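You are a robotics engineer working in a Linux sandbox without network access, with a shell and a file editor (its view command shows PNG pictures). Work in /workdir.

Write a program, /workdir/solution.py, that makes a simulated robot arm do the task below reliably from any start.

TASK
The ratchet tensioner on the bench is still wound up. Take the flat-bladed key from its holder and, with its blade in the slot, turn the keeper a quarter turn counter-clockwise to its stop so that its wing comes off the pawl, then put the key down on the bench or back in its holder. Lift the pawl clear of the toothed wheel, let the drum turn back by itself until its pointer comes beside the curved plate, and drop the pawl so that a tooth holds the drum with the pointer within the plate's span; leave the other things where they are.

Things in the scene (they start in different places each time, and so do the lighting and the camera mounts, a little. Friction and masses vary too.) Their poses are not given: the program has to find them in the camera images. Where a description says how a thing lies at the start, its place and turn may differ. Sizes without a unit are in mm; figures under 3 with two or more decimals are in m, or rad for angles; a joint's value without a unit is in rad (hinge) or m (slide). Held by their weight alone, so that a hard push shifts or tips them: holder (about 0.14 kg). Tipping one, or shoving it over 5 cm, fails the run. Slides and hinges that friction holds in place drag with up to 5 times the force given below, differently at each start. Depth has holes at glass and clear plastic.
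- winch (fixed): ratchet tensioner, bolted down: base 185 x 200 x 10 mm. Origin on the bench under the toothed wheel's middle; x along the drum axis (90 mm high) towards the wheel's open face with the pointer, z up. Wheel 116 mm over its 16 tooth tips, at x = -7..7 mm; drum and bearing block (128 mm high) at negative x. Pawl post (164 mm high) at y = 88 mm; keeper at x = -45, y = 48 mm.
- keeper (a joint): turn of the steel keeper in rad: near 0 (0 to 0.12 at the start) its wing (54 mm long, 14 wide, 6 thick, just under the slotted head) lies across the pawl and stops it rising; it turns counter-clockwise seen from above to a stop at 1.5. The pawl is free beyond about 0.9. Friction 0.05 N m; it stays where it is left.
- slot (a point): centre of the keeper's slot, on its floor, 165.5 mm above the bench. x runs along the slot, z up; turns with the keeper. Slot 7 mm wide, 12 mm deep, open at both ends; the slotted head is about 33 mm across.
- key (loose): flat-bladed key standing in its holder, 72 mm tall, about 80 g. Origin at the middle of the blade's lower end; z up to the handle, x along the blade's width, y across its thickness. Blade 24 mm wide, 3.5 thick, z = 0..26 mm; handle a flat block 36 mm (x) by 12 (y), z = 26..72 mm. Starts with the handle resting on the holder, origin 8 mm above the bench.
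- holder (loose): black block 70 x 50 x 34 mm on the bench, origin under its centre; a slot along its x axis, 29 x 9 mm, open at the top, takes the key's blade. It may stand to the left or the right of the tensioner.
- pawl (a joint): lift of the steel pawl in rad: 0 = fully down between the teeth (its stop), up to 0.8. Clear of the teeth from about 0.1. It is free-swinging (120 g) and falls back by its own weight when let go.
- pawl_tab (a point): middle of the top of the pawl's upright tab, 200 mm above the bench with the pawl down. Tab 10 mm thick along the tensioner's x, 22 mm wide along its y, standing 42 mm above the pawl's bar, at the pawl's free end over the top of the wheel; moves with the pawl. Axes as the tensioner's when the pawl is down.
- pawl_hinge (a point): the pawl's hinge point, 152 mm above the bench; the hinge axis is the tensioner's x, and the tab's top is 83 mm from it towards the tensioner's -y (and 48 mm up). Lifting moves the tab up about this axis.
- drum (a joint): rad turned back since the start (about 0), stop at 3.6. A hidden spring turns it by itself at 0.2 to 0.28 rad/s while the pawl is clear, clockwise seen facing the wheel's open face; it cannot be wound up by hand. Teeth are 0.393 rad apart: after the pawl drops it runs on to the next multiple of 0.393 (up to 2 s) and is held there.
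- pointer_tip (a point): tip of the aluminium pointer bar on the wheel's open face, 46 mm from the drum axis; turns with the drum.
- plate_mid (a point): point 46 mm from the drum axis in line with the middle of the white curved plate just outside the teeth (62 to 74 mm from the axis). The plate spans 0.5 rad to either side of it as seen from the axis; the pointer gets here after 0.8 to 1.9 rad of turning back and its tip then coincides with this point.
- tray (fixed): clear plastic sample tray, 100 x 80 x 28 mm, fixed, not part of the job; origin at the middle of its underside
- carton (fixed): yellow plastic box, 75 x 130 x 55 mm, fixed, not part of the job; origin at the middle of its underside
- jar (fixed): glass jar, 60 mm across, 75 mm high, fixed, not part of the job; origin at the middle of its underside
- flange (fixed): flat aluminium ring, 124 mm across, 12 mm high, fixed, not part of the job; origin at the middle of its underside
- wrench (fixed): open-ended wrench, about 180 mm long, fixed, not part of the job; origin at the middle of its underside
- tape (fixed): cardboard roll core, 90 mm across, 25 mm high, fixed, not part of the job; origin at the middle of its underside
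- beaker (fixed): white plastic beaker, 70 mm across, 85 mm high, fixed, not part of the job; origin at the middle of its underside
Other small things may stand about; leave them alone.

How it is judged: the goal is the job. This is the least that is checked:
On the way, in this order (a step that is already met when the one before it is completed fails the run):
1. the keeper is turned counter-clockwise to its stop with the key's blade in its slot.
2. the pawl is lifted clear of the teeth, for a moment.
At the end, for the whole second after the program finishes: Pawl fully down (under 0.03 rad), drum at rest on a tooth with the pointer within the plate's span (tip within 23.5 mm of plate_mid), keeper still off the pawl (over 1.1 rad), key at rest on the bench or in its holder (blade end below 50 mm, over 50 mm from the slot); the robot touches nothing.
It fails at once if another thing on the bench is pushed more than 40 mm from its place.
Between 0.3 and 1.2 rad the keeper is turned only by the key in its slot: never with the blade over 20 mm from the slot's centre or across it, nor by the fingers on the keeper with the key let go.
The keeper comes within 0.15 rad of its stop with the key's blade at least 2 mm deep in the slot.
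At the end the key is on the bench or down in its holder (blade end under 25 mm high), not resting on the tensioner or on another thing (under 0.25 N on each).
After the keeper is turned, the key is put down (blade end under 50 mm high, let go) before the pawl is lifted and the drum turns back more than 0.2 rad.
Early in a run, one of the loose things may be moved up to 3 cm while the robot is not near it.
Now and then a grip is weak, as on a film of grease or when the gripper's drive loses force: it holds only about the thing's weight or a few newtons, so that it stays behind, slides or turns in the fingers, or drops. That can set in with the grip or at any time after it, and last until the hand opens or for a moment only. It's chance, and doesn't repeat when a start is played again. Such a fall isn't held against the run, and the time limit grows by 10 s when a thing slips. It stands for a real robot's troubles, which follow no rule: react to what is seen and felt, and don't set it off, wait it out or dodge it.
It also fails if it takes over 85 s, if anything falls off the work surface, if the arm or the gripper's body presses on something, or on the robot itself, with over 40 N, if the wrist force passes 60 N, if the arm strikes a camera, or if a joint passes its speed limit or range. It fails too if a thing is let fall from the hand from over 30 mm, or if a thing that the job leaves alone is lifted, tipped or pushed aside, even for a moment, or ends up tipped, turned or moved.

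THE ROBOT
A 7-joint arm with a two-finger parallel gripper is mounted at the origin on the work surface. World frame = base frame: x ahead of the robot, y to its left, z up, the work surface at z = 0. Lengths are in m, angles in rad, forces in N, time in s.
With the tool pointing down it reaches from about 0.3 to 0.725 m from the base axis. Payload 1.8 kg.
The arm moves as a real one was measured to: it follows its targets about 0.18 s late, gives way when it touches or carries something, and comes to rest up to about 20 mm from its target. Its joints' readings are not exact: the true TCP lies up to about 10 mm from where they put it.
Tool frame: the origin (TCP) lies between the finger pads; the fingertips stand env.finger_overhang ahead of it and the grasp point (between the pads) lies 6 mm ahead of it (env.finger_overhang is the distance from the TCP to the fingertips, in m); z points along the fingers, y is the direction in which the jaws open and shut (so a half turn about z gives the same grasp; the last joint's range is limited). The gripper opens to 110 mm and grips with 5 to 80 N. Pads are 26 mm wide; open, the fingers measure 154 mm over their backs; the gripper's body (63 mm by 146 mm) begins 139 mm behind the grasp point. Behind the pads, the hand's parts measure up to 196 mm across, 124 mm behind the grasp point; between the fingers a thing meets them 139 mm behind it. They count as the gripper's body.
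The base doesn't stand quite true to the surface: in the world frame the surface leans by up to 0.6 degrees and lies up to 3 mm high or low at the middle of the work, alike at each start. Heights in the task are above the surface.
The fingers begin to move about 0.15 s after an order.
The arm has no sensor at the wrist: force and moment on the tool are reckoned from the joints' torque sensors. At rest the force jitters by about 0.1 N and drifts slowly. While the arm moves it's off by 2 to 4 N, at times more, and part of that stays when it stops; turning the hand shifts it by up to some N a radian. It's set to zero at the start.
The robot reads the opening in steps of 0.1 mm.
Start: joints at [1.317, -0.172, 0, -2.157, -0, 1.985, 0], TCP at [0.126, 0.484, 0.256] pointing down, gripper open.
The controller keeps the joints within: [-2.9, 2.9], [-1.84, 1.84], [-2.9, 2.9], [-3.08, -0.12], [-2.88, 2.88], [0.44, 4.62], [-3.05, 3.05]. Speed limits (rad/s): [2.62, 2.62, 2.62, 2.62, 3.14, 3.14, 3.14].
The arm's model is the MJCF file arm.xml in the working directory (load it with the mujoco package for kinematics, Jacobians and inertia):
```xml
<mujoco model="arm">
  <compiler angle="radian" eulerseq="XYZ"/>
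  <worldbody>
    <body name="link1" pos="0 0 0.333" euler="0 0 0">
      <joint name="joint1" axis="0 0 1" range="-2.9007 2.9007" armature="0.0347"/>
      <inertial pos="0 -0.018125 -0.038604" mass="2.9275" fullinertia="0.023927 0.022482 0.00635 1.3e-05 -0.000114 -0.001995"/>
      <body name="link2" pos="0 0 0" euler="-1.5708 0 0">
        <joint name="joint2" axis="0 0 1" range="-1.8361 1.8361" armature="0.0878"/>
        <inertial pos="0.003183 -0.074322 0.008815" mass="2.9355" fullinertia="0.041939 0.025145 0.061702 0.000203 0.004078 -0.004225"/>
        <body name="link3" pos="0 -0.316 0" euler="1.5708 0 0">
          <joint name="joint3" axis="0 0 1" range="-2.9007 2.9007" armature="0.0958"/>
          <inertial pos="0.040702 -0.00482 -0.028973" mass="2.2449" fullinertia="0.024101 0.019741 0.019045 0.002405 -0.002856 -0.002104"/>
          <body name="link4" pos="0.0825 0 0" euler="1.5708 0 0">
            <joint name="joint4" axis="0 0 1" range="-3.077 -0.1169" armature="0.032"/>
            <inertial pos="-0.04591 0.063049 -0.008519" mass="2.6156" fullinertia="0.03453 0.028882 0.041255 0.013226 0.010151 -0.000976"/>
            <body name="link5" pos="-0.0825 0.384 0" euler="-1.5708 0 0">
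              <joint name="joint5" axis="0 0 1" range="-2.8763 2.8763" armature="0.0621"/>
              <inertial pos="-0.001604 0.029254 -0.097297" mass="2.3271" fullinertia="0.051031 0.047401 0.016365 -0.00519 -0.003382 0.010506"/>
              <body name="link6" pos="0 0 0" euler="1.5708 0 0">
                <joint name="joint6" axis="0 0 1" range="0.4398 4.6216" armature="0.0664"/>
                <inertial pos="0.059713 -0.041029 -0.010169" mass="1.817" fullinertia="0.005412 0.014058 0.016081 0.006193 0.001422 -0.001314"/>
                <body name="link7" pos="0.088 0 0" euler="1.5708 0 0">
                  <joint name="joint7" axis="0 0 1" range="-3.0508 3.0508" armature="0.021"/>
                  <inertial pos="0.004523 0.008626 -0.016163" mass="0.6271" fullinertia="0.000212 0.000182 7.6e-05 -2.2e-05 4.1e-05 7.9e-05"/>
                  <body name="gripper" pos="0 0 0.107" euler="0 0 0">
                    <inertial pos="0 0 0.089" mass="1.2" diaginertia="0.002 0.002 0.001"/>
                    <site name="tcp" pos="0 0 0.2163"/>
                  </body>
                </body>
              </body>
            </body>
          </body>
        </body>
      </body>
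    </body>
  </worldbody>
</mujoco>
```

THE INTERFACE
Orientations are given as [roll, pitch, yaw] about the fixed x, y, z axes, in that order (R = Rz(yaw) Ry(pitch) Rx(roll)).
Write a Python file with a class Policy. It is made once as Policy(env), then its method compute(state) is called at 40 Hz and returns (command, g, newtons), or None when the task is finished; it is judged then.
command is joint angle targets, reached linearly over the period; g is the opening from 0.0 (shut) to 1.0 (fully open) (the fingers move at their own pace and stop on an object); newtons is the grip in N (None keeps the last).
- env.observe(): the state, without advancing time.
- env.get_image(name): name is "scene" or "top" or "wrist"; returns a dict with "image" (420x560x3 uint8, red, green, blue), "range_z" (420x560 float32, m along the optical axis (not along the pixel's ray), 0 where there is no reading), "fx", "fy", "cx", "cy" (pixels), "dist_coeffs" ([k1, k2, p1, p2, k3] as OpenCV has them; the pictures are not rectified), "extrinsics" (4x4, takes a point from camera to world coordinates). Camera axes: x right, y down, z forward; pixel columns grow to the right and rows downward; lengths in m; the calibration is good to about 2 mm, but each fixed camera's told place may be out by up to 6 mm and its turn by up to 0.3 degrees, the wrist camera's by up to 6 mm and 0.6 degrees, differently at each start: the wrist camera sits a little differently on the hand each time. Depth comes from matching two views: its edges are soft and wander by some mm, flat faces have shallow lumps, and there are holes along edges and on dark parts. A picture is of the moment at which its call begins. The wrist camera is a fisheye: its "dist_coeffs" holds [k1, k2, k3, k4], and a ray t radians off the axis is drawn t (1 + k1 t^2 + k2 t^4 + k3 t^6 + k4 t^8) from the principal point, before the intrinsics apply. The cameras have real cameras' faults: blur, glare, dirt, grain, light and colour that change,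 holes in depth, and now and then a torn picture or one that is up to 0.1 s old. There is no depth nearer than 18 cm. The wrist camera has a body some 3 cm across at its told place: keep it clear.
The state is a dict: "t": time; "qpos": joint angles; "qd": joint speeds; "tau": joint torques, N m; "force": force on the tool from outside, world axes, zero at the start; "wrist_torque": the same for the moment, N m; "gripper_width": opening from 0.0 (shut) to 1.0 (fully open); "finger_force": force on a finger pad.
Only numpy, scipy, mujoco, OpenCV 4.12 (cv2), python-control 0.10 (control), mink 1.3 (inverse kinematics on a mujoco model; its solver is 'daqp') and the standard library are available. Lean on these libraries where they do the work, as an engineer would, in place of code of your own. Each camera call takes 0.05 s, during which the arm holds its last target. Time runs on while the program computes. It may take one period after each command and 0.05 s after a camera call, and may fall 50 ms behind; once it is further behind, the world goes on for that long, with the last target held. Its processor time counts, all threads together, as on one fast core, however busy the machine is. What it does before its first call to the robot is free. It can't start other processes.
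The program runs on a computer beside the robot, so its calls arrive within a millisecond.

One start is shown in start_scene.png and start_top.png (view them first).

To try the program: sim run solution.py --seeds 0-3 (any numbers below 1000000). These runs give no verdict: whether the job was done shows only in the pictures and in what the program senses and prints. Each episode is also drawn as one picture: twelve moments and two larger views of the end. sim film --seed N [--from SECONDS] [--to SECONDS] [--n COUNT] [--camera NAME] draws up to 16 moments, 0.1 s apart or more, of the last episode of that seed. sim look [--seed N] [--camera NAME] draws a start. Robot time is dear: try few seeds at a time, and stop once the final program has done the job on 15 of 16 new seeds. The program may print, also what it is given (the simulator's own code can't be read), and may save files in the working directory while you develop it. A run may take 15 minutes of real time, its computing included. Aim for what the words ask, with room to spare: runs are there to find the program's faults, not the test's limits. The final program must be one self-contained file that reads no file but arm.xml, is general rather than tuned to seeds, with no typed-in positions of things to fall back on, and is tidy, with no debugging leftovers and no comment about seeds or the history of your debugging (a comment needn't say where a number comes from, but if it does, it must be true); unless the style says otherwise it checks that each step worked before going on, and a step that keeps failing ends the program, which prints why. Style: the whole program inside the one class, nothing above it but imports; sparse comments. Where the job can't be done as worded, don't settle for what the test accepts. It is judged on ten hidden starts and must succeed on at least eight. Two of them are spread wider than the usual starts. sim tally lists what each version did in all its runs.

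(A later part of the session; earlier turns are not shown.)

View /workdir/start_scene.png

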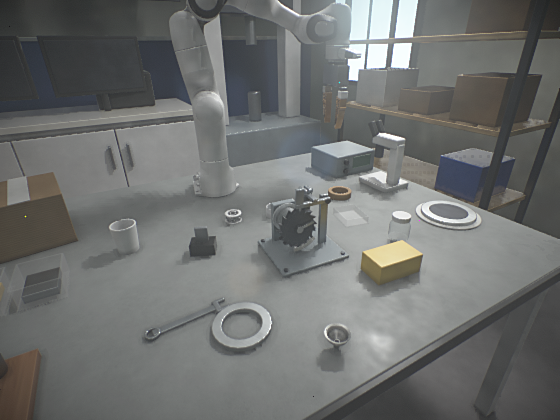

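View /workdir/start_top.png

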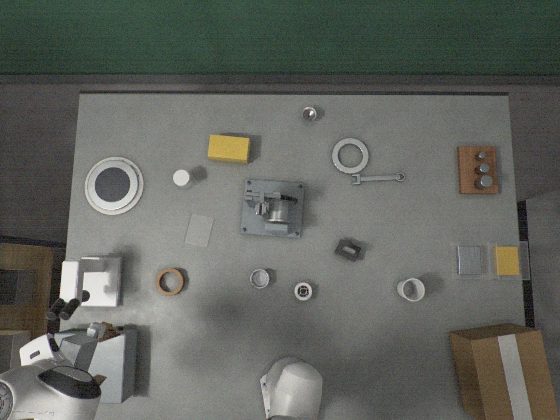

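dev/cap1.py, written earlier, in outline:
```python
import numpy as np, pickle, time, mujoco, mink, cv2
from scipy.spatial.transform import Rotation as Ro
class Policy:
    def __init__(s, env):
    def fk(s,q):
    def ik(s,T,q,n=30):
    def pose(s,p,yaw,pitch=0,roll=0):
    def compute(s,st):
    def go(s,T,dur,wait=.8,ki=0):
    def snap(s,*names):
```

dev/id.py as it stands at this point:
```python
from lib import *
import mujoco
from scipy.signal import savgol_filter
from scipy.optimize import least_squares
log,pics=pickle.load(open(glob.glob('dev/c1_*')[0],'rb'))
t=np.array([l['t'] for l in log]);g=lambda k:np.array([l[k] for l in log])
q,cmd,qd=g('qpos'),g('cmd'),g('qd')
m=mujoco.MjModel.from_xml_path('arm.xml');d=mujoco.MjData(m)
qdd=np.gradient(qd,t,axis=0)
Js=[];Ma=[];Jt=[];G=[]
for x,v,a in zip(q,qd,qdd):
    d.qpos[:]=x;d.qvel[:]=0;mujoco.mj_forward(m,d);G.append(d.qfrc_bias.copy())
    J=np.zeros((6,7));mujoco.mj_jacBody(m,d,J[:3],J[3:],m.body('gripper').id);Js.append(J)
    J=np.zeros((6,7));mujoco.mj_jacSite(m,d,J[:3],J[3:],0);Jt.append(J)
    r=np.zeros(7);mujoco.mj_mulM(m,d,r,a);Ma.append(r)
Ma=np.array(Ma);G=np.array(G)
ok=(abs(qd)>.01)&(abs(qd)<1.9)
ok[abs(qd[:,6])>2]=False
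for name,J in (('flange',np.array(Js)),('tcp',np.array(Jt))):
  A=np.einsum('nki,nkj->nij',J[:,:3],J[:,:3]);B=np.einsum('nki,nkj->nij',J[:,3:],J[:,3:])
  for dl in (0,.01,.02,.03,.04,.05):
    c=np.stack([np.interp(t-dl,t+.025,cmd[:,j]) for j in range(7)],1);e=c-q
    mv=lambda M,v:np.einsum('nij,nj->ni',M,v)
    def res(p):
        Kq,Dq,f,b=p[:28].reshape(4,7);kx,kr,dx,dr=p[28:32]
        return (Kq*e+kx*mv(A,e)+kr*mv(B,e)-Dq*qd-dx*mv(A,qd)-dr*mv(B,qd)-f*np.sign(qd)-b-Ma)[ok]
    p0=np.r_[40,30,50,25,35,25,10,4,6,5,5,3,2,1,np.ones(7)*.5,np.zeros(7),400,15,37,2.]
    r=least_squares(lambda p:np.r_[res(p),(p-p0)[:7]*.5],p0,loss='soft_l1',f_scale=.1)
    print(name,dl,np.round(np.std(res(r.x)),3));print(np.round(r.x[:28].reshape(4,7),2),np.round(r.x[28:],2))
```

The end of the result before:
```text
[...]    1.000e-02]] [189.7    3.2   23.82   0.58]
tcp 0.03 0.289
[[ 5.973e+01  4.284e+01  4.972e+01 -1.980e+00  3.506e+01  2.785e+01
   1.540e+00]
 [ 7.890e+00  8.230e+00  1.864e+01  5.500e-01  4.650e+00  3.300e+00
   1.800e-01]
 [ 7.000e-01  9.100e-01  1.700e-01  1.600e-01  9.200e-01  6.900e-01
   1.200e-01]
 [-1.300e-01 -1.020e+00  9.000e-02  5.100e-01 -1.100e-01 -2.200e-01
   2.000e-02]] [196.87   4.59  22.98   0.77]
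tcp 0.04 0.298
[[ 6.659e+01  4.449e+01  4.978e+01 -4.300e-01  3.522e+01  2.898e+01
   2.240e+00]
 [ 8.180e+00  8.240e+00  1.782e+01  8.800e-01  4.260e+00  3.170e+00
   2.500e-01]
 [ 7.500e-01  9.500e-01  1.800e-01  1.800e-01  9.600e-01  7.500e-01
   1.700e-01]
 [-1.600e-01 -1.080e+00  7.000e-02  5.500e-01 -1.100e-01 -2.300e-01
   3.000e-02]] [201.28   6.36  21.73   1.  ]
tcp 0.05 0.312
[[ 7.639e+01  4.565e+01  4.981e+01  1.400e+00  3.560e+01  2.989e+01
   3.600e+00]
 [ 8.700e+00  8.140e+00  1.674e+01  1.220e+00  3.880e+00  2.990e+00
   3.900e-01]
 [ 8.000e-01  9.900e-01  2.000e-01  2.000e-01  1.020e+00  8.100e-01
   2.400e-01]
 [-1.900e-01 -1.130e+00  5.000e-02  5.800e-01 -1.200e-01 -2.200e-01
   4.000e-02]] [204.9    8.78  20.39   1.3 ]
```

```bash
cd /workdir; sed -i 's/for dl in (0,.01,.02,.03,.04,.05)/for dl in (.06,.07,.08,.09,.1)/; s/,(.tcp.,np.array(Jt))):/,):/' dev/id.py; sed -i '2a np.set_printoptions(suppress=True)' dev/id.py; python dev/id.py
cat >> dev/id.py <<'E'
print('filter')
from scipy.signal import lfilter
tt=np.arange(0,t[-1]+.1,.0025)
cc=np.stack([np.interp(tt,np.ravel([t,t+.0249],'F'),np.ravel([np.r_[cmd[0,j],cmd[:-1,j]],cmd[:,j]],'F')) for j in range(7)],1)
for tau in (.001,.02,.04,.06):
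  al=1-np.exp(-.0025/tau);cf=lfilter([al],[1,al-1],cc-cc[0],axis=0)+cc[0]
  for tot in (.05,.06,.07,.08,.09):
    dl=tot-tau
    if dl<0: continue
    e=np.stack([np.interp(t-dl,tt,cf[:,j]) for j in range(7)],1)-q
    r=least_squares(lambda p:np.r_[res(p),(p-p0)[:7]*.5],p0,loss='soft_l1',f_scale=.1)
    print(tau,dl,np.round(np.std(res(r.x)),3),r.cost)
E
python dev/id.py | sed -n '/filter/,$p'
```

```text
flange 0.06 0.164
[[39.95 29.74 49.95 16.98 34.6  23.21  5.27]
 [ 4.74  6.21  7.08  4.01  3.3   2.02  0.56]
 [ 0.73  1.04  0.59  0.71  0.83  0.59  0.37]
 [-0.23 -1.43 -0.22  0.97 -0.04 -0.08  0.06]] [337.75  13.64  31.31   1.81]
flange 0.07 0.168
[[40.33 29.87 49.98 20.97 34.94 24.86  8.08]
 [ 4.42  6.13  4.95  4.62  2.85  1.86  0.8 ]
 [ 0.72  1.1   0.65  0.79  0.91  0.68  0.5 ]
 [-0.27 -1.56 -0.28  1.09 -0.04 -0.07  0.08]] [371.43  17.72  31.13   2.18]
flange 0.08 0.18
[[44.55 30.06 50.02 24.39 35.03 25.04  9.75]
 [ 4.42  6.06  3.23  5.03  2.41  1.56  0.87]
 [ 0.76  1.14  0.7   0.88  0.96  0.72  0.59]
 [-0.3  -1.66 -0.32  1.2  -0.05 -0.05  0.09]] [399.79  20.55  29.94   2.33]
flange 0.09 0.202
[[49.32 30.9  50.03 24.94 35.07 25.32  9.36]
 [ 4.32  6.04  2.38  4.91  2.06  1.33  0.74]
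 [ 0.82  1.15  0.71  0.93  0.98  0.71  0.58]
 [-0.32 -1.74 -0.32  1.26 -0.06 -0.04  0.09]] [424.85  20.72  28.35   2.14]
flange 0.1 0.237
[[54.02 33.52 50.04 25.04 35.05 26.37  6.94]
 [ 4.08  6.21  2.18  4.69  1.77  1.19  0.47]
 [ 0.91  1.19  0.7   0.99  0.96  0.71  0.51]
 [-0.32 -1.83 -0.31  1.31 -0.07 -0.05  0.08]] [446.63  19.4   26.27   1.8 ]
filter
0.001 0.049 0.166 24.31953596824241
0.001 0.059 0.164 22.791333705697408
0.001 0.069 0.167 22.363934678690388
0.001 0.079 0.179 24.678736386827854
0.001 0.089 0.2 30.10583889662163
0.02 0.030000000000000002 0.167 24.607320822145752
0.02 0.039999999999999994 0.164 22.936043223866132
0.02 0.05 0.165 22.189219256632708
0.02 0.06 0.175 23.803873663917
0.02 0.06999999999999999 0.195 28.797167782635047
0.04 0.010000000000000002 0.168 25.066647820193058
0.04 0.019999999999999997 0.163 23.308119380437315
0.04 0.030000000000000006 0.162 22.051108987899166
0.04 0.04 0.168 22.42018375341284
0.04 0.049999999999999996 0.183 25.70491517328465
0.06 0.0 0.163 23.95051116501418
0.06 0.010000000000000009 0.16 22.425148640738158
0.06 0.020000000000000004 0.161 21.682352357481527
0.06 0.03 0.169 22.738438253905688
```

```bash
cd /workdir; cat > dev/armsim.py <<'E'
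import numpy as np, mujoco, pickle, glob
class Arm:
    def __init__(s,q0,fr=None,load=.3,tau=.05,dl=.02,kx=400,kr=15):
        s.m=mujoco.MjModel.from_xml_path('/workdir/arm.xml');s.m.opt.timestep=.0025;s.m.opt.gravity[:]=0;s.m.opt.noslip_iterations=5
        s.m.dof_frictionloss[:]=np.array([.72,1.1,.65,.85,.9,.68,.52])*(1 if fr is None else fr)
        s.m.dof_solimp[:,:2]=.9999
        s.d=mujoco.MjData(s.m);s.d.qpos[:]=q0;s.b=s.m.body('gripper').id
        s.last=q0.copy();s.f=q0.copy();s.buf=[q0.copy()]*int(round(dl/.0025));s.al=1-np.exp(-.0025/tau);s.load=load
        s.Kq=np.array([40,30,50,25,35,25,10.]);s.Dq=np.array([4,6,5,5,3,2,1.]);s.Kx=np.r_[[kx]*3,[kr]*3];s.Dx=np.r_[[37]*3,[2]*3]
        s.m.dof_damping[:]=s.Dq;s.m.opt.integrator=mujoco.mjtIntegrator.mjINT_IMPLICITFAST
        s.J=np.zeros((6,7));mujoco.mj_forward(s.m,s.d)
    def step(s,c):
        J=s.J
        for i in range(10):
            s.buf.append(s.last+(c-s.last)*(i+1)/10);s.f+=s.al*(s.buf.pop(0)-s.f)
            mujoco.mj_jacBody(s.m,s.d,J[:3],J[3:],s.b);e=s.f-s.d.qpos
            s.d.qfrc_applied[:]=s.Kq*e+J.T@(s.Kx*(J@e)-s.Dx*(J@s.d.qvel))-J[2]*9.81*s.load
            mujoco.mj_step(s.m,s.d)
        s.last=c.copy()
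if __name__=='__main__':
    import matplotlib; matplotlib.use('Agg'); import matplotlib.pyplot as plt
    log,_=pickle.load(open(glob.glob('dev/c1_*')[0],'rb'))
    a=Arm(log[0]['qpos']);Q=[]
    for i,l in enumerate(log[:-1]):
        Q.append(a.d.qpos.copy())
        for k in range(round((log[i+1]['t']-l['t'])/.025)): a.step(l['cmd'])
    Q=np.array(Q);g=lambda k:np.array([l[k] for l in log[:-1]])
    f,ax=plt.subplots(7,figsize=(18,14))
    for j in range(7): ax[j].plot(g('t'),(g('cmd')-g('qpos'))[:,j],g('t'),(g('cmd')-Q)[:,j]);ax[j].set_ylim(-.07,.07)
    plt.tight_layout();plt.savefig('dev/o.png',dpi=90);print(np.median(abs(Q-g('qpos')),0))
E
time python dev/armsim.py
```

View /workdir/dev/o.png

```text
[0.00115745 0.00225465 0.00136286 0.00185394 0.00055529 0.00578873
 0.00203354]

real	0m1.647s
user	0m1.726s
sys	0m0.116s
```

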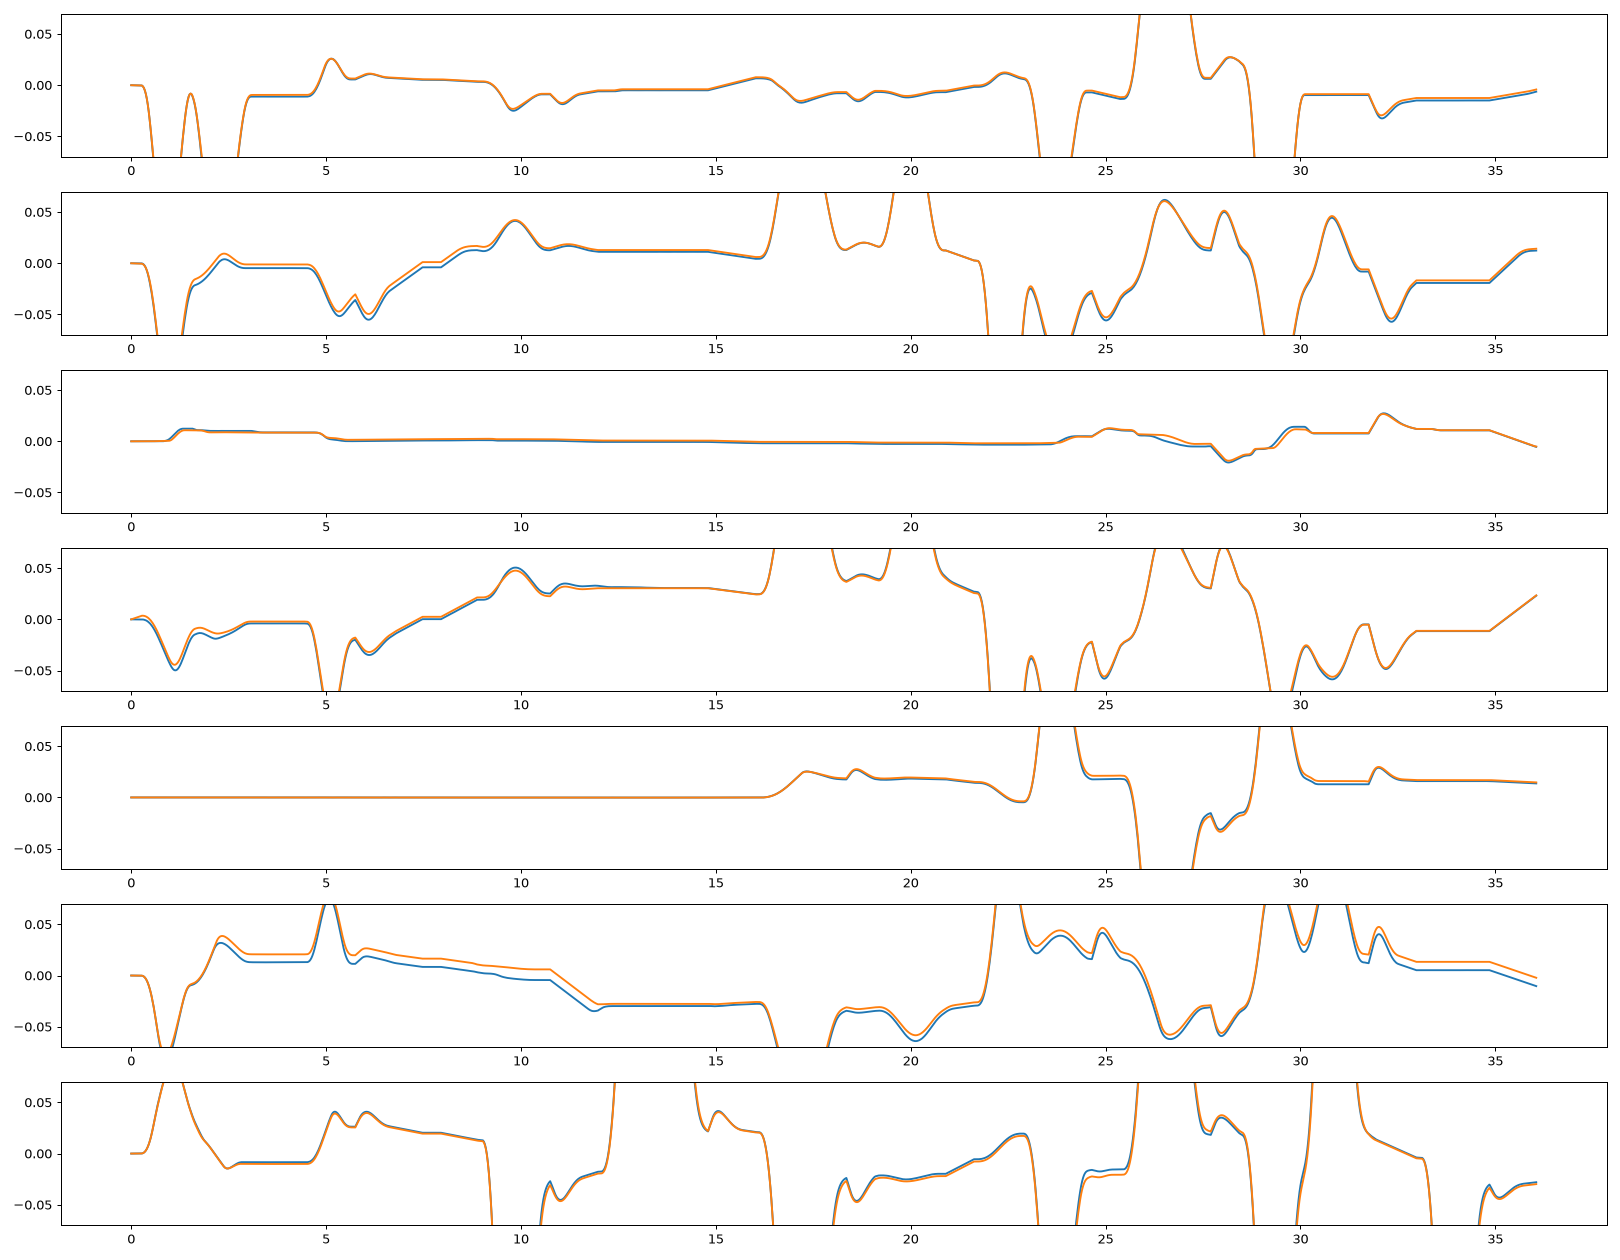

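```bash
cd /workdir; cat > dev/tune.py <<'E'
import numpy as np, mujoco, sys, os
os.chdir('/workdir')
from armsim import Arm
from cap1 import Policy
from multiprocessing import Pool
P=Policy(None)
Kq=np.array([40,30,50,25,35,25,10.]);Dq=np.array([4,6,5,5,3,2,1.]);Kx=np.r_[[400]*3,[15]*3];Dx=np.r_[[37]*3,[2]*3];F=np.array([.72,1.1,.65,.85,.9,.68,.52])
m=P.m;d=mujoco.MjData(m);m.opt.gravity[:]=0
def traj(rng):
    c=np.array([rng.uniform(.4,.62),rng.uniform(-.25,.25),rng.uniform(.1,.25)]);yaw=rng.uniform(-1,1)
    wp=[(c+[0,.2,.08],yaw+1,0,0,0),(c+[0,0,.08],yaw,1.3,0,0),(c,yaw,.8,.9,1)]
    c=c+rng.normal(size=3)*.003;wp.append((c,yaw+.02,.3,.9,1));wp.append((c-[0,0,.022],yaw+.02,1.,.4,2))
    wp.append((c-[0,0,.022],yaw+1.6,1.8,.4,2));wp.append((c+[0,0,.02],yaw+1.6,.8,.4,2))
    q=P.ik(P.pose(wp[0][0],wp[0][1]),np.array([0,0,0,-2.1,0,2,0.]),60);Q=[];W=[]
    for a,b in zip(wp,wp[1:]):
        n=int(b[2]*40)
        for i in range(1,n+1):
            u=i/n;u=u**3*(10-15*u+6*u*u);q=P.ik(P.pose(a[0]+(b[0]-a[0])*u,a[1]+(b[1]-a[1])*u),q,3);Q.append(q);W.append(.6 if b[4]==2 else .08)
        for i in range(int(b[3]*40)): Q.append(q);W.append(1 if i>14 or b[4]==2 else .3)
    Q=np.array(Q);pre=[]
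    for q in Q:
        d.qpos[:]=q;mujoco.mj_forward(m,d);J=np.zeros((6,7));mujoco.mj_jacBody(m,d,J[:3],J[3:],m.body('gripper').id)
        Jt=np.zeros((6,7));mujoco.mj_jac(m,d,Jt[:3],Jt[3:],d.site_xpos[0]-[0,0,.06],m.body('gripper').id)
        M=np.zeros((7,7));mujoco.mj_fullM(m,d,M) if False else [mujoco.mj_mulM(m,d,M[i],np.eye(7)[i]) for i in range(7)]
        K=np.diag(Kq)+J.T@(Kx[:,None]*J)
        pre.append((K,np.linalg.inv(K),np.diag(Dq)+J.T@(Dx[:,None]*J),M,J[2].copy(),Jt))
    return Q,np.array(W),pre,dict(fr=rng.uniform(.8,1.25,7),load=rng.uniform(.15,.5),tau=rng.uniform(.04,.06),dl=rng.uniform(.01,.03),kr=rng.uniform(14,20))
def run(p,case):
    kp,kd,ki,fc,eps,lead,ilim,ma=p
    Q,W,pre,kw=case;a=Arm(Q[0],**kw);b=np.zeros(7);E=[];U=[]
    R=np.vstack([[Q[0]]*5,Q])
    for i in range(len(Q)):
        K,Ki,D,M,jz,Jt=pre[i];k=i+5
        v=(R[k]-R[k-1])*40;acc=(R[k]-2*R[k-1]+R[k-2])*1600
        e=(R[k-3]+R[k-4])/2-a.d.qpos; ev=(R[k-3]-R[k-4])*40-a.d.qvel-np.random.normal(size=7)*.0013
        b+=ki*.025*np.diag(K)*np.clip(e,-ilim,ilim)
        tau=D@(v+kd*ev)+ma*M@acc+fc*F*np.tanh((e+lead*(v+0*ev))/eps)+b+jz*3
        c=R[k]+kp*e+Ki@tau;a.step(c);E.append(Jt@e);U.append(c-R[k])
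    return np.array(E),np.array(U)
rng=np.random.default_rng(0);cases=[traj(rng) for _ in range(12)]
def cost(x):
    c=0
    for cs in cases:
        E,U=run(np.exp(x),cs);e=np.hypot(np.linalg.norm(E[:,:3],axis=1),.05*np.linalg.norm(E[:,3:],axis=1))*1e3
        c+=np.sqrt(np.mean((e*cs[1])**2))+10*np.mean(abs(np.diff(U,axis=0)))
    return c/len(cases)
if __name__=='__main__':
    x=np.log([.5,.3,3,.8,.002,.15,.005,.7]);s=np.ones(8)*.5
    with Pool(4) as pool:
        for it in range(14):
            X=x+s*rng.normal(size=(32,8));C=np.array(pool.map(cost,X));o=np.argsort(C)[:8]
            s=.5*s+.5*np.sqrt(((X[o]-x)**2).mean(0));x=X[o].mean(0);print(np.round(C[o[0]],3),np.round(np.exp(x),4),flush=True)
    import matplotlib; matplotlib.use('Agg'); import matplotlib.pyplot as plt
    f,ax=plt.subplots(6,2,figsize=(18,14))
    for i in range(6):
        E,U=run(np.exp(x),cases[i]);ax[i,0].plot(E[:,:3]*1e3);ax[i,0].plot(cases[i][1],'k');ax[i,0].set_ylim(-4,4);ax[i,0].grid();ax[i,1].plot(U);ax[i,1].set_ylim(-.08,.08)
    plt.tight_layout();plt.savefig('dev/o.png',dpi=90)
E
time OMP_NUM_THREADS=1 OPENBLAS_NUM_THREADS=1 python dev/tune.py
```

View /workdir/dev/o.png

```text
0.533 [7.2370e-01 3.7810e-01 2.8811e+00 8.9990e-01 1.7000e-03 1.2630e-01
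 6.3000e-03 7.9390e-01]
0.464 [9.0480e-01 5.0750e-01 2.2796e+00 1.1436e+00 1.4000e-03 9.8700e-02
 5.3000e-03 7.5080e-01]
0.419 [9.3550e-01 6.4360e-01 1.8474e+00 1.1463e+00 1.3000e-03 9.0000e-02
 4.8000e-03 8.5600e-01]
0.39 [1.1754e+00 8.9920e-01 1.8305e+00 1.1455e+00 1.2000e-03 9.0000e-02
 6.5000e-03 9.5580e-01]
0.328 [1.1684e+00 1.4109e+00 2.0206e+00 1.1912e+00 1.2000e-03 9.0700e-02
 5.3000e-03 9.1800e-01]
0.321 [1.0890e+00 1.6064e+00 2.0627e+00 1.1633e+00 1.2000e-03 1.0080e-01
 6.6000e-03 8.8060e-01]
0.307 [1.2734e+00 1.4426e+00 1.8997e+00 1.1139e+00 1.1000e-03 1.0570e-01
 6.3000e-03 8.5620e-01]
0.276 [1.7583e+00 1.4136e+00 2.1814e+00 1.1036e+00 1.1000e-03 1.0450e-01
 5.7000e-03 9.2950e-01]
0.29 [1.5624e+00 1.3574e+00 2.2709e+00 1.1078e+00 9.0000e-04 1.4330e-01
 6.4000e-03 8.9360e-01]
0.26 [1.3987e+00 1.5590e+00 2.2633e+00 1.0871e+00 7.0000e-04 1.3680e-01
 5.9000e-03 9.4870e-01]
0.269 [1.4854e+00 1.6369e+00 2.1476e+00 1.0770e+00 6.0000e-04 1.4380e-01
 5.3000e-03 9.4140e-01]
0.266 [1.7524e+00 1.5638e+00 2.3689e+00 1.0913e+00 6.0000e-04 1.3000e-01
 5.5000e-03 9.8350e-01]
0.244 [1.7291e+00 1.5242e+00 2.7771e+00 1.0933e+00 6.0000e-04 1.2350e-01
 5.5000e-03 9.8810e-01]
0.244 [1.7581e+00 1.5518e+00 2.8494e+00 1.0895e+00 5.0000e-04 1.1960e-01
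 5.4000e-03 9.6870e-01]
WARNING: Nan, Inf or huge value in QACC at DOF 0. The simulation is unstable. Time = 6.2875.

WARNING: Nan, Inf or huge value in QACC at DOF 4. The simulation is unstable. Time = 4.0950.

WARNING: Nan, Inf or huge value in QACC at DOF 0. The simulation is unstable. Time = 4.4725.

WARNING: Nan, Inf or huge value in QACC at DOF 2. The simulation is unstable. Time = 6.8600.

WARNING: Nan, Inf or huge value in QACC at DOF 0. The simulation is unstable. Time = 5.5325.

WARNING: Nan, Inf or huge value in QACC at DOF 0. The simulation is unstable. Time = 3.8425.

WARNING: Nan, Inf or huge value in QACC at DOF 0. The simulation is unstable. Time = 2.2375.

WARNING: Nan, Inf or huge value in QACC at DOF 0. The simulation is unstable. Time = 5.6675.

WARNING: Nan, Inf or huge value in QACC at DOF 3. The simulation is unstable. Time = 2.5475.

WARNING: Nan, Inf or huge value in QACC at DOF 0. The simulation is unstable. Time = 3.2900.

WARNING: Nan, Inf or huge value in QACC at DOF 0. The simulation is unstable. Time = 7.9600.

WARNING: Nan, Inf or huge value in QACC at DOF 0. The simulation is unstable. Time = 3.0325.

WARNING: Nan, Inf or huge value in QACC at DOF 0. The simulation is unstable. Time = 3.1300.

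WARNING: Nan, Inf or huge value in QACC at DOF 0. The simulation is unstable. Time = 8.8300.

WARNING: Nan, Inf or huge value in QACC at DOF 0. The simulation is unstable. Time = 7.0375.

WARNING: Nan, Inf or huge value in QACC at DOF 0. The simulation is unstable. Time = 3.5375.

WARNING: Nan, Inf or huge value in QACC at DOF 5. The simulation is unstable. Time = 1.4925.

WARNING: Nan, Inf or huge value in QACC at DOF 2. The simulation is unstable. Time = 6.3975.

WARNING: Nan, Inf or huge value in QACC at DOF 0. The simulation is unstable. Time = 2.5250.

WARNING: Nan, Inf or huge value in QACC at DOF 0. The simulation is unstable. Time = 7.8100.

WARNING: Nan, Inf or huge value in QACC at DOF 0. The simulation is unstable. Time = 1.9000.

WARNING: Nan, Inf or huge value in QACC at DOF 0. The simulation is unstable. Time = 3.8100.

WARNING: Nan, Inf or huge value in QACC at DOF 0. The simulation is unstable. Time = 1.6075.

WARNING: Nan, Inf or huge value in QACC at DOF 1. The simulation is unstable. Time = 7.8750.

WARNING: Nan, Inf or huge value in QACC at DOF 3. The simulation is unstable. Time = 1.3100.

WARNING: Nan, Inf or huge value in QACC at DOF 5. The simulation is unstable. Time = 4.0475.

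WARNING: Nan, Inf or huge value in QACC at DOF 1. The simulation is unstable. Time = 2.1650.

WARNING: Nan, Inf or huge value in QACC at DOF 3. The simulation is unstable. Time = 5.6725.

WARNING: Nan, Inf or huge value in QACC at DOF 0. The simulation is unstable. Time = 1.6650.

WARNING: Nan, Inf or huge value in QACC at DOF 0. The simulation is unstable. Time = 2.0400.

WARNING: Nan, Inf or huge value in QACC at DOF 0. The simulation is unstable. Time = 1.9650.

WARNING: Nan, Inf or huge value in QACC at DOF 0. The simulation is unstable. Time = 1.9250.

WARNING: Nan, Inf or huge value in QACC at DOF 0. The simulation is unstable. Time = 4.8200.

WARNING: Nan, Inf or huge value in QACC at DOF 1. The simulation is unstable. Time = 1.4300.

WARNING: Nan, Inf or huge value in QACC at DOF 0. The simulation is unstable. Time = 2.4050.

WARNING: Nan, Inf or huge value in QACC at DOF 4. The simulation is unstable. Time = 1.9175.

WARNING: Nan, Inf or huge value in QACC at DOF 0. The simulation is unstable. Time = 1.8175.

WARNING: Nan, Inf or huge value in QACC at DOF 0. The simulation is unstable. Time = 3.8450.

WARNING: Nan, Inf or huge value in QACC at DOF 0. The simulation is unstable. Time = 3.6225.

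WARNING: Nan, Inf or huge value in QACC at DOF 0. The simulation is unstable. Time = 2.0800.

WARNING: Nan, Inf or huge value in QACC at DOF 0. The simulation is unstable. Time = 2.8625.

WARNING: Nan, Inf or huge value in QACC at DOF 0. The simulation is unstable. Time = 2.9475.

WARNING: Nan, Inf or huge value in QACC at DOF 0. The simulation is unstable. Time = 2.3325.

WARNING: Nan, Inf or huge value in QACC at DOF 0. The simulation is unstable. Time = 2.2000.

WARNING: Nan, Inf or huge value in QACC at DOF 5. The simulation is unstable. Time = 2.6550.

WARNING: Nan, Inf or huge value in QACC at DOF 0. The simulation is unstable. Time = 2.8675.

WARNING: Nan, Inf or huge value in QACC at DOF 0. The simulation is unstable. Time = 3.4000.

WARNING: Nan, Inf or huge value in QACC at DOF 1. The simulation is unstable. Time = 5.9350.

WARNING: Nan, Inf or huge value in QACC at DOF 0. The simulation is unstable. Time = 8.0625.

WARNING: Nan, Inf or huge value in QACC at DOF 3. The simulation is unstable. Time = 4.5425.

WARNING: Nan, Inf or huge value in QACC at DOF 1. The simulation is unstable. Time = 7.4650.

WARNING: Nan, Inf or huge value in QACC at DOF 0. The simulation is unstable. Time = 1.4975.

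WARNING: Nan, Inf or huge value in QACC at DOF 0. The simulation is unstable. Time = 5.5250.

WARNING: Nan, Inf or huge value in QACC at DOF 1. The simulation is unstable. Time = 2.4000.

WARNING: Nan, Inf or huge value in QACC at DOF 2. The simulation is unstable. Time = 3.2475.

WARNING: Nan, Inf or huge value in QACC at DOF 2. The simulation is unstable. Time = 1.6400.

WARNING: Nan, Inf or huge value in QACC at DOF 0. The simulation is unstable. Time = 1.3350.

WARNING: Nan, Inf or huge value in QACC at DOF 4. The simulation is unstable. Time = 3.3525.

WARNING: Nan, Inf or huge value in QACC at DOF 1. The simulation is unstable. Time = 1.6300.

WARNING: Nan, Inf or huge value in QACC at DOF 0. The simulation is unstable. Time = 3.1125.

WARNING: Nan, Inf or huge value in QACC at DOF 0. The simulation is unstable. Time = 1.8850.

WARNING: Nan, Inf or huge value in QACC at DOF 2. The simulation is unstable. Time = 1.7825.

WARNING: Nan, Inf or huge value in QACC at DOF 0. The simulation is unstable. Time = 5.0375.

WARNING: Nan, Inf or huge value in QACC at DOF 0. The simulation is unstable. Time = 3.5250.

WARNING: Nan, Inf or huge value in QACC at DOF 0. The simulation is unstable. Time = 3.9375.

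WARNING: Nan, Inf or huge value in QACC at DOF 0. The simulation is unstable. Time = 2.9925.

WARNING: Nan, Inf or huge value in QACC at DOF 0. The simulation is unstable. Time = 6.0200.

WARNING: Nan, Inf or huge value in QACC at DOF 0. The simulation is unstable. Time = 2.1875.

WARNING: Nan, Inf or huge value in QACC at DOF 0. The simulation is unstable. Time = 8.0125.

WARNING: Nan, Inf or huge value in QACC at DOF 0. The simulation is unstable. Time = 4.9925.

WARNING: Nan, Inf or huge value in QACC at DOF 0. The simulation is unstable. Time = 6.4775.

WARNING: Nan, Inf or huge value in QACC at DOF 0. The simulation is unstable. Time = 2.3175.

WARNING: Nan, Inf or huge value in QACC at DOF 0. The simulation is unstable. Time = 8.1075.

WARNING: Nan, Inf or huge value in QACC at DOF 2. The simulation is unstable. Time = 5.3350.

WARNING: Nan, Inf or huge value in QACC at DOF 0. The simulation is unstable. Time = 2.7675.

WARNING: Nan, Inf or huge value in QACC at DOF 0. The simulation is unstable. Time = 2.0450.

WARNING: Nan, Inf or huge value in QACC at DOF 0. The simulation is unstable. Time = 6.6525.

WARNING: Nan, Inf or huge value in QACC at DOF 0. The simulation is unstable. Time = 6.4200.

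WARNING: Nan, Inf or huge value in QACC at DOF 0. The simulation is unstable. Time = 7.5600.

WARNING: Nan, Inf or huge value in QACC at DOF 0. The simulation is unstable. Time = 2.8300.

WARNING: Nan, Inf or huge value in QACC at DOF 0. The simulation is unstable. Time = 3.4425.

WARNING: Nan, Inf or huge value in QACC at DOF 2. The simulation is unstable. Time = 6.6650.

WARNING: Nan, Inf or huge value in QACC at DOF 0. The simulation is unstable. Time = 4.9875.

WARNING: Nan, Inf or huge value in QACC at DOF 0. The simulation is unstable. Time = 3.9425.

WARNING: Nan, Inf or huge value in QACC at DOF 1. The simulation is unstable. Time = 3.2050.

WARNING: Nan, Inf or huge value in QACC at DOF 0. The simulation is unstable. Time = 3.0625.

WARNING: Nan, Inf or huge value in QACC at DOF 0. The simulation is unstable. Time = 7.6900.

WARNING: Nan, Inf or huge value in QACC at DOF 0. The simulation is unstable. Time = 7.7025.

WARNING: Nan, Inf or huge value in QACC at DOF 0. The simulation is unstable. Time = 4.8950.

WARNING: Nan, Inf or huge value in QACC at DOF 0. The simulation is unstable. Time = 5.4025.

WARNING: Nan, Inf or huge value in QACC at DOF 0. The simulation is unstable. Time = 2.5525.

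WARNING: Nan, Inf or huge value in QACC at DOF 0. The simulation is unstable. Time = 6.4700.

WARNING: Nan, Inf or huge value in QACC at DOF 4. The simulation is unstable. Time = 4.2575.

WARNING: Nan, Inf or huge value in QACC at DOF 0. The simulation is unstable. Time = 2.8275.

WARNING: Nan, Inf or huge value in QACC at DOF 0. The simulation is unstable. Time = 4.8750.

WARNING: Nan, Inf or huge value in QACC at DOF 0. The simulation is unstable. Time = 7.3425.

WARNING: Nan, Inf or huge value in QACC at DOF 0. The simulation is unstable. Time = 5.5875.

WARNING: Nan, Inf or huge value in QACC at DOF 0. The simulation is unstable. Time = 2.8675.

WARNING: Nan, Inf or huge value in QACC at DOF 0. The simulation is unstable. Time = 6.0800.

WARNING: Nan, Inf or huge value in QACC at DOF 0. The simulation is unstable. Time = 7.2875.

WARNING: Nan, Inf or huge value in QACC at DOF 0. The simulation is unstable. Time = 8.0725.

WARNING: Nan, Inf or huge value in QACC at DOF 0. The simulation is unstable. Time = 6.0850.

WARNING: Nan, Inf or huge value in QACC at DOF 0. The simulation is unstable. Time = 8.3825.

WARNING: Nan, Inf or huge value in QACC at DOF 3. The simulation is unstable. Time = 6.9425.

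WARNING: Nan, Inf or huge value in QACC at DOF 0. The simulation is unstable. Time = 6.1100.

WARNING: Nan, Inf or huge value in QACC at DOF 5. The simulation is unstable. Time = 6.9025.

WARNING: Nan, Inf or huge value in QACC at DOF 0. The simulation is unstable. Time = 4.2025.

WARNING: Nan, Inf or huge value in QACC at DOF 0. The simulation is unstable. Time = 6.3500.

WARNING: Nan, Inf or huge value in QACC at DOF 0. The simulation is unstable. Time = 6.2625.

WARNING: Nan, Inf or huge value in QACC at DOF 0. The simulation is unstable. Time = 6.2475.


real	2m35.329s
user	9m29.471s
sys	0m0.682s
```

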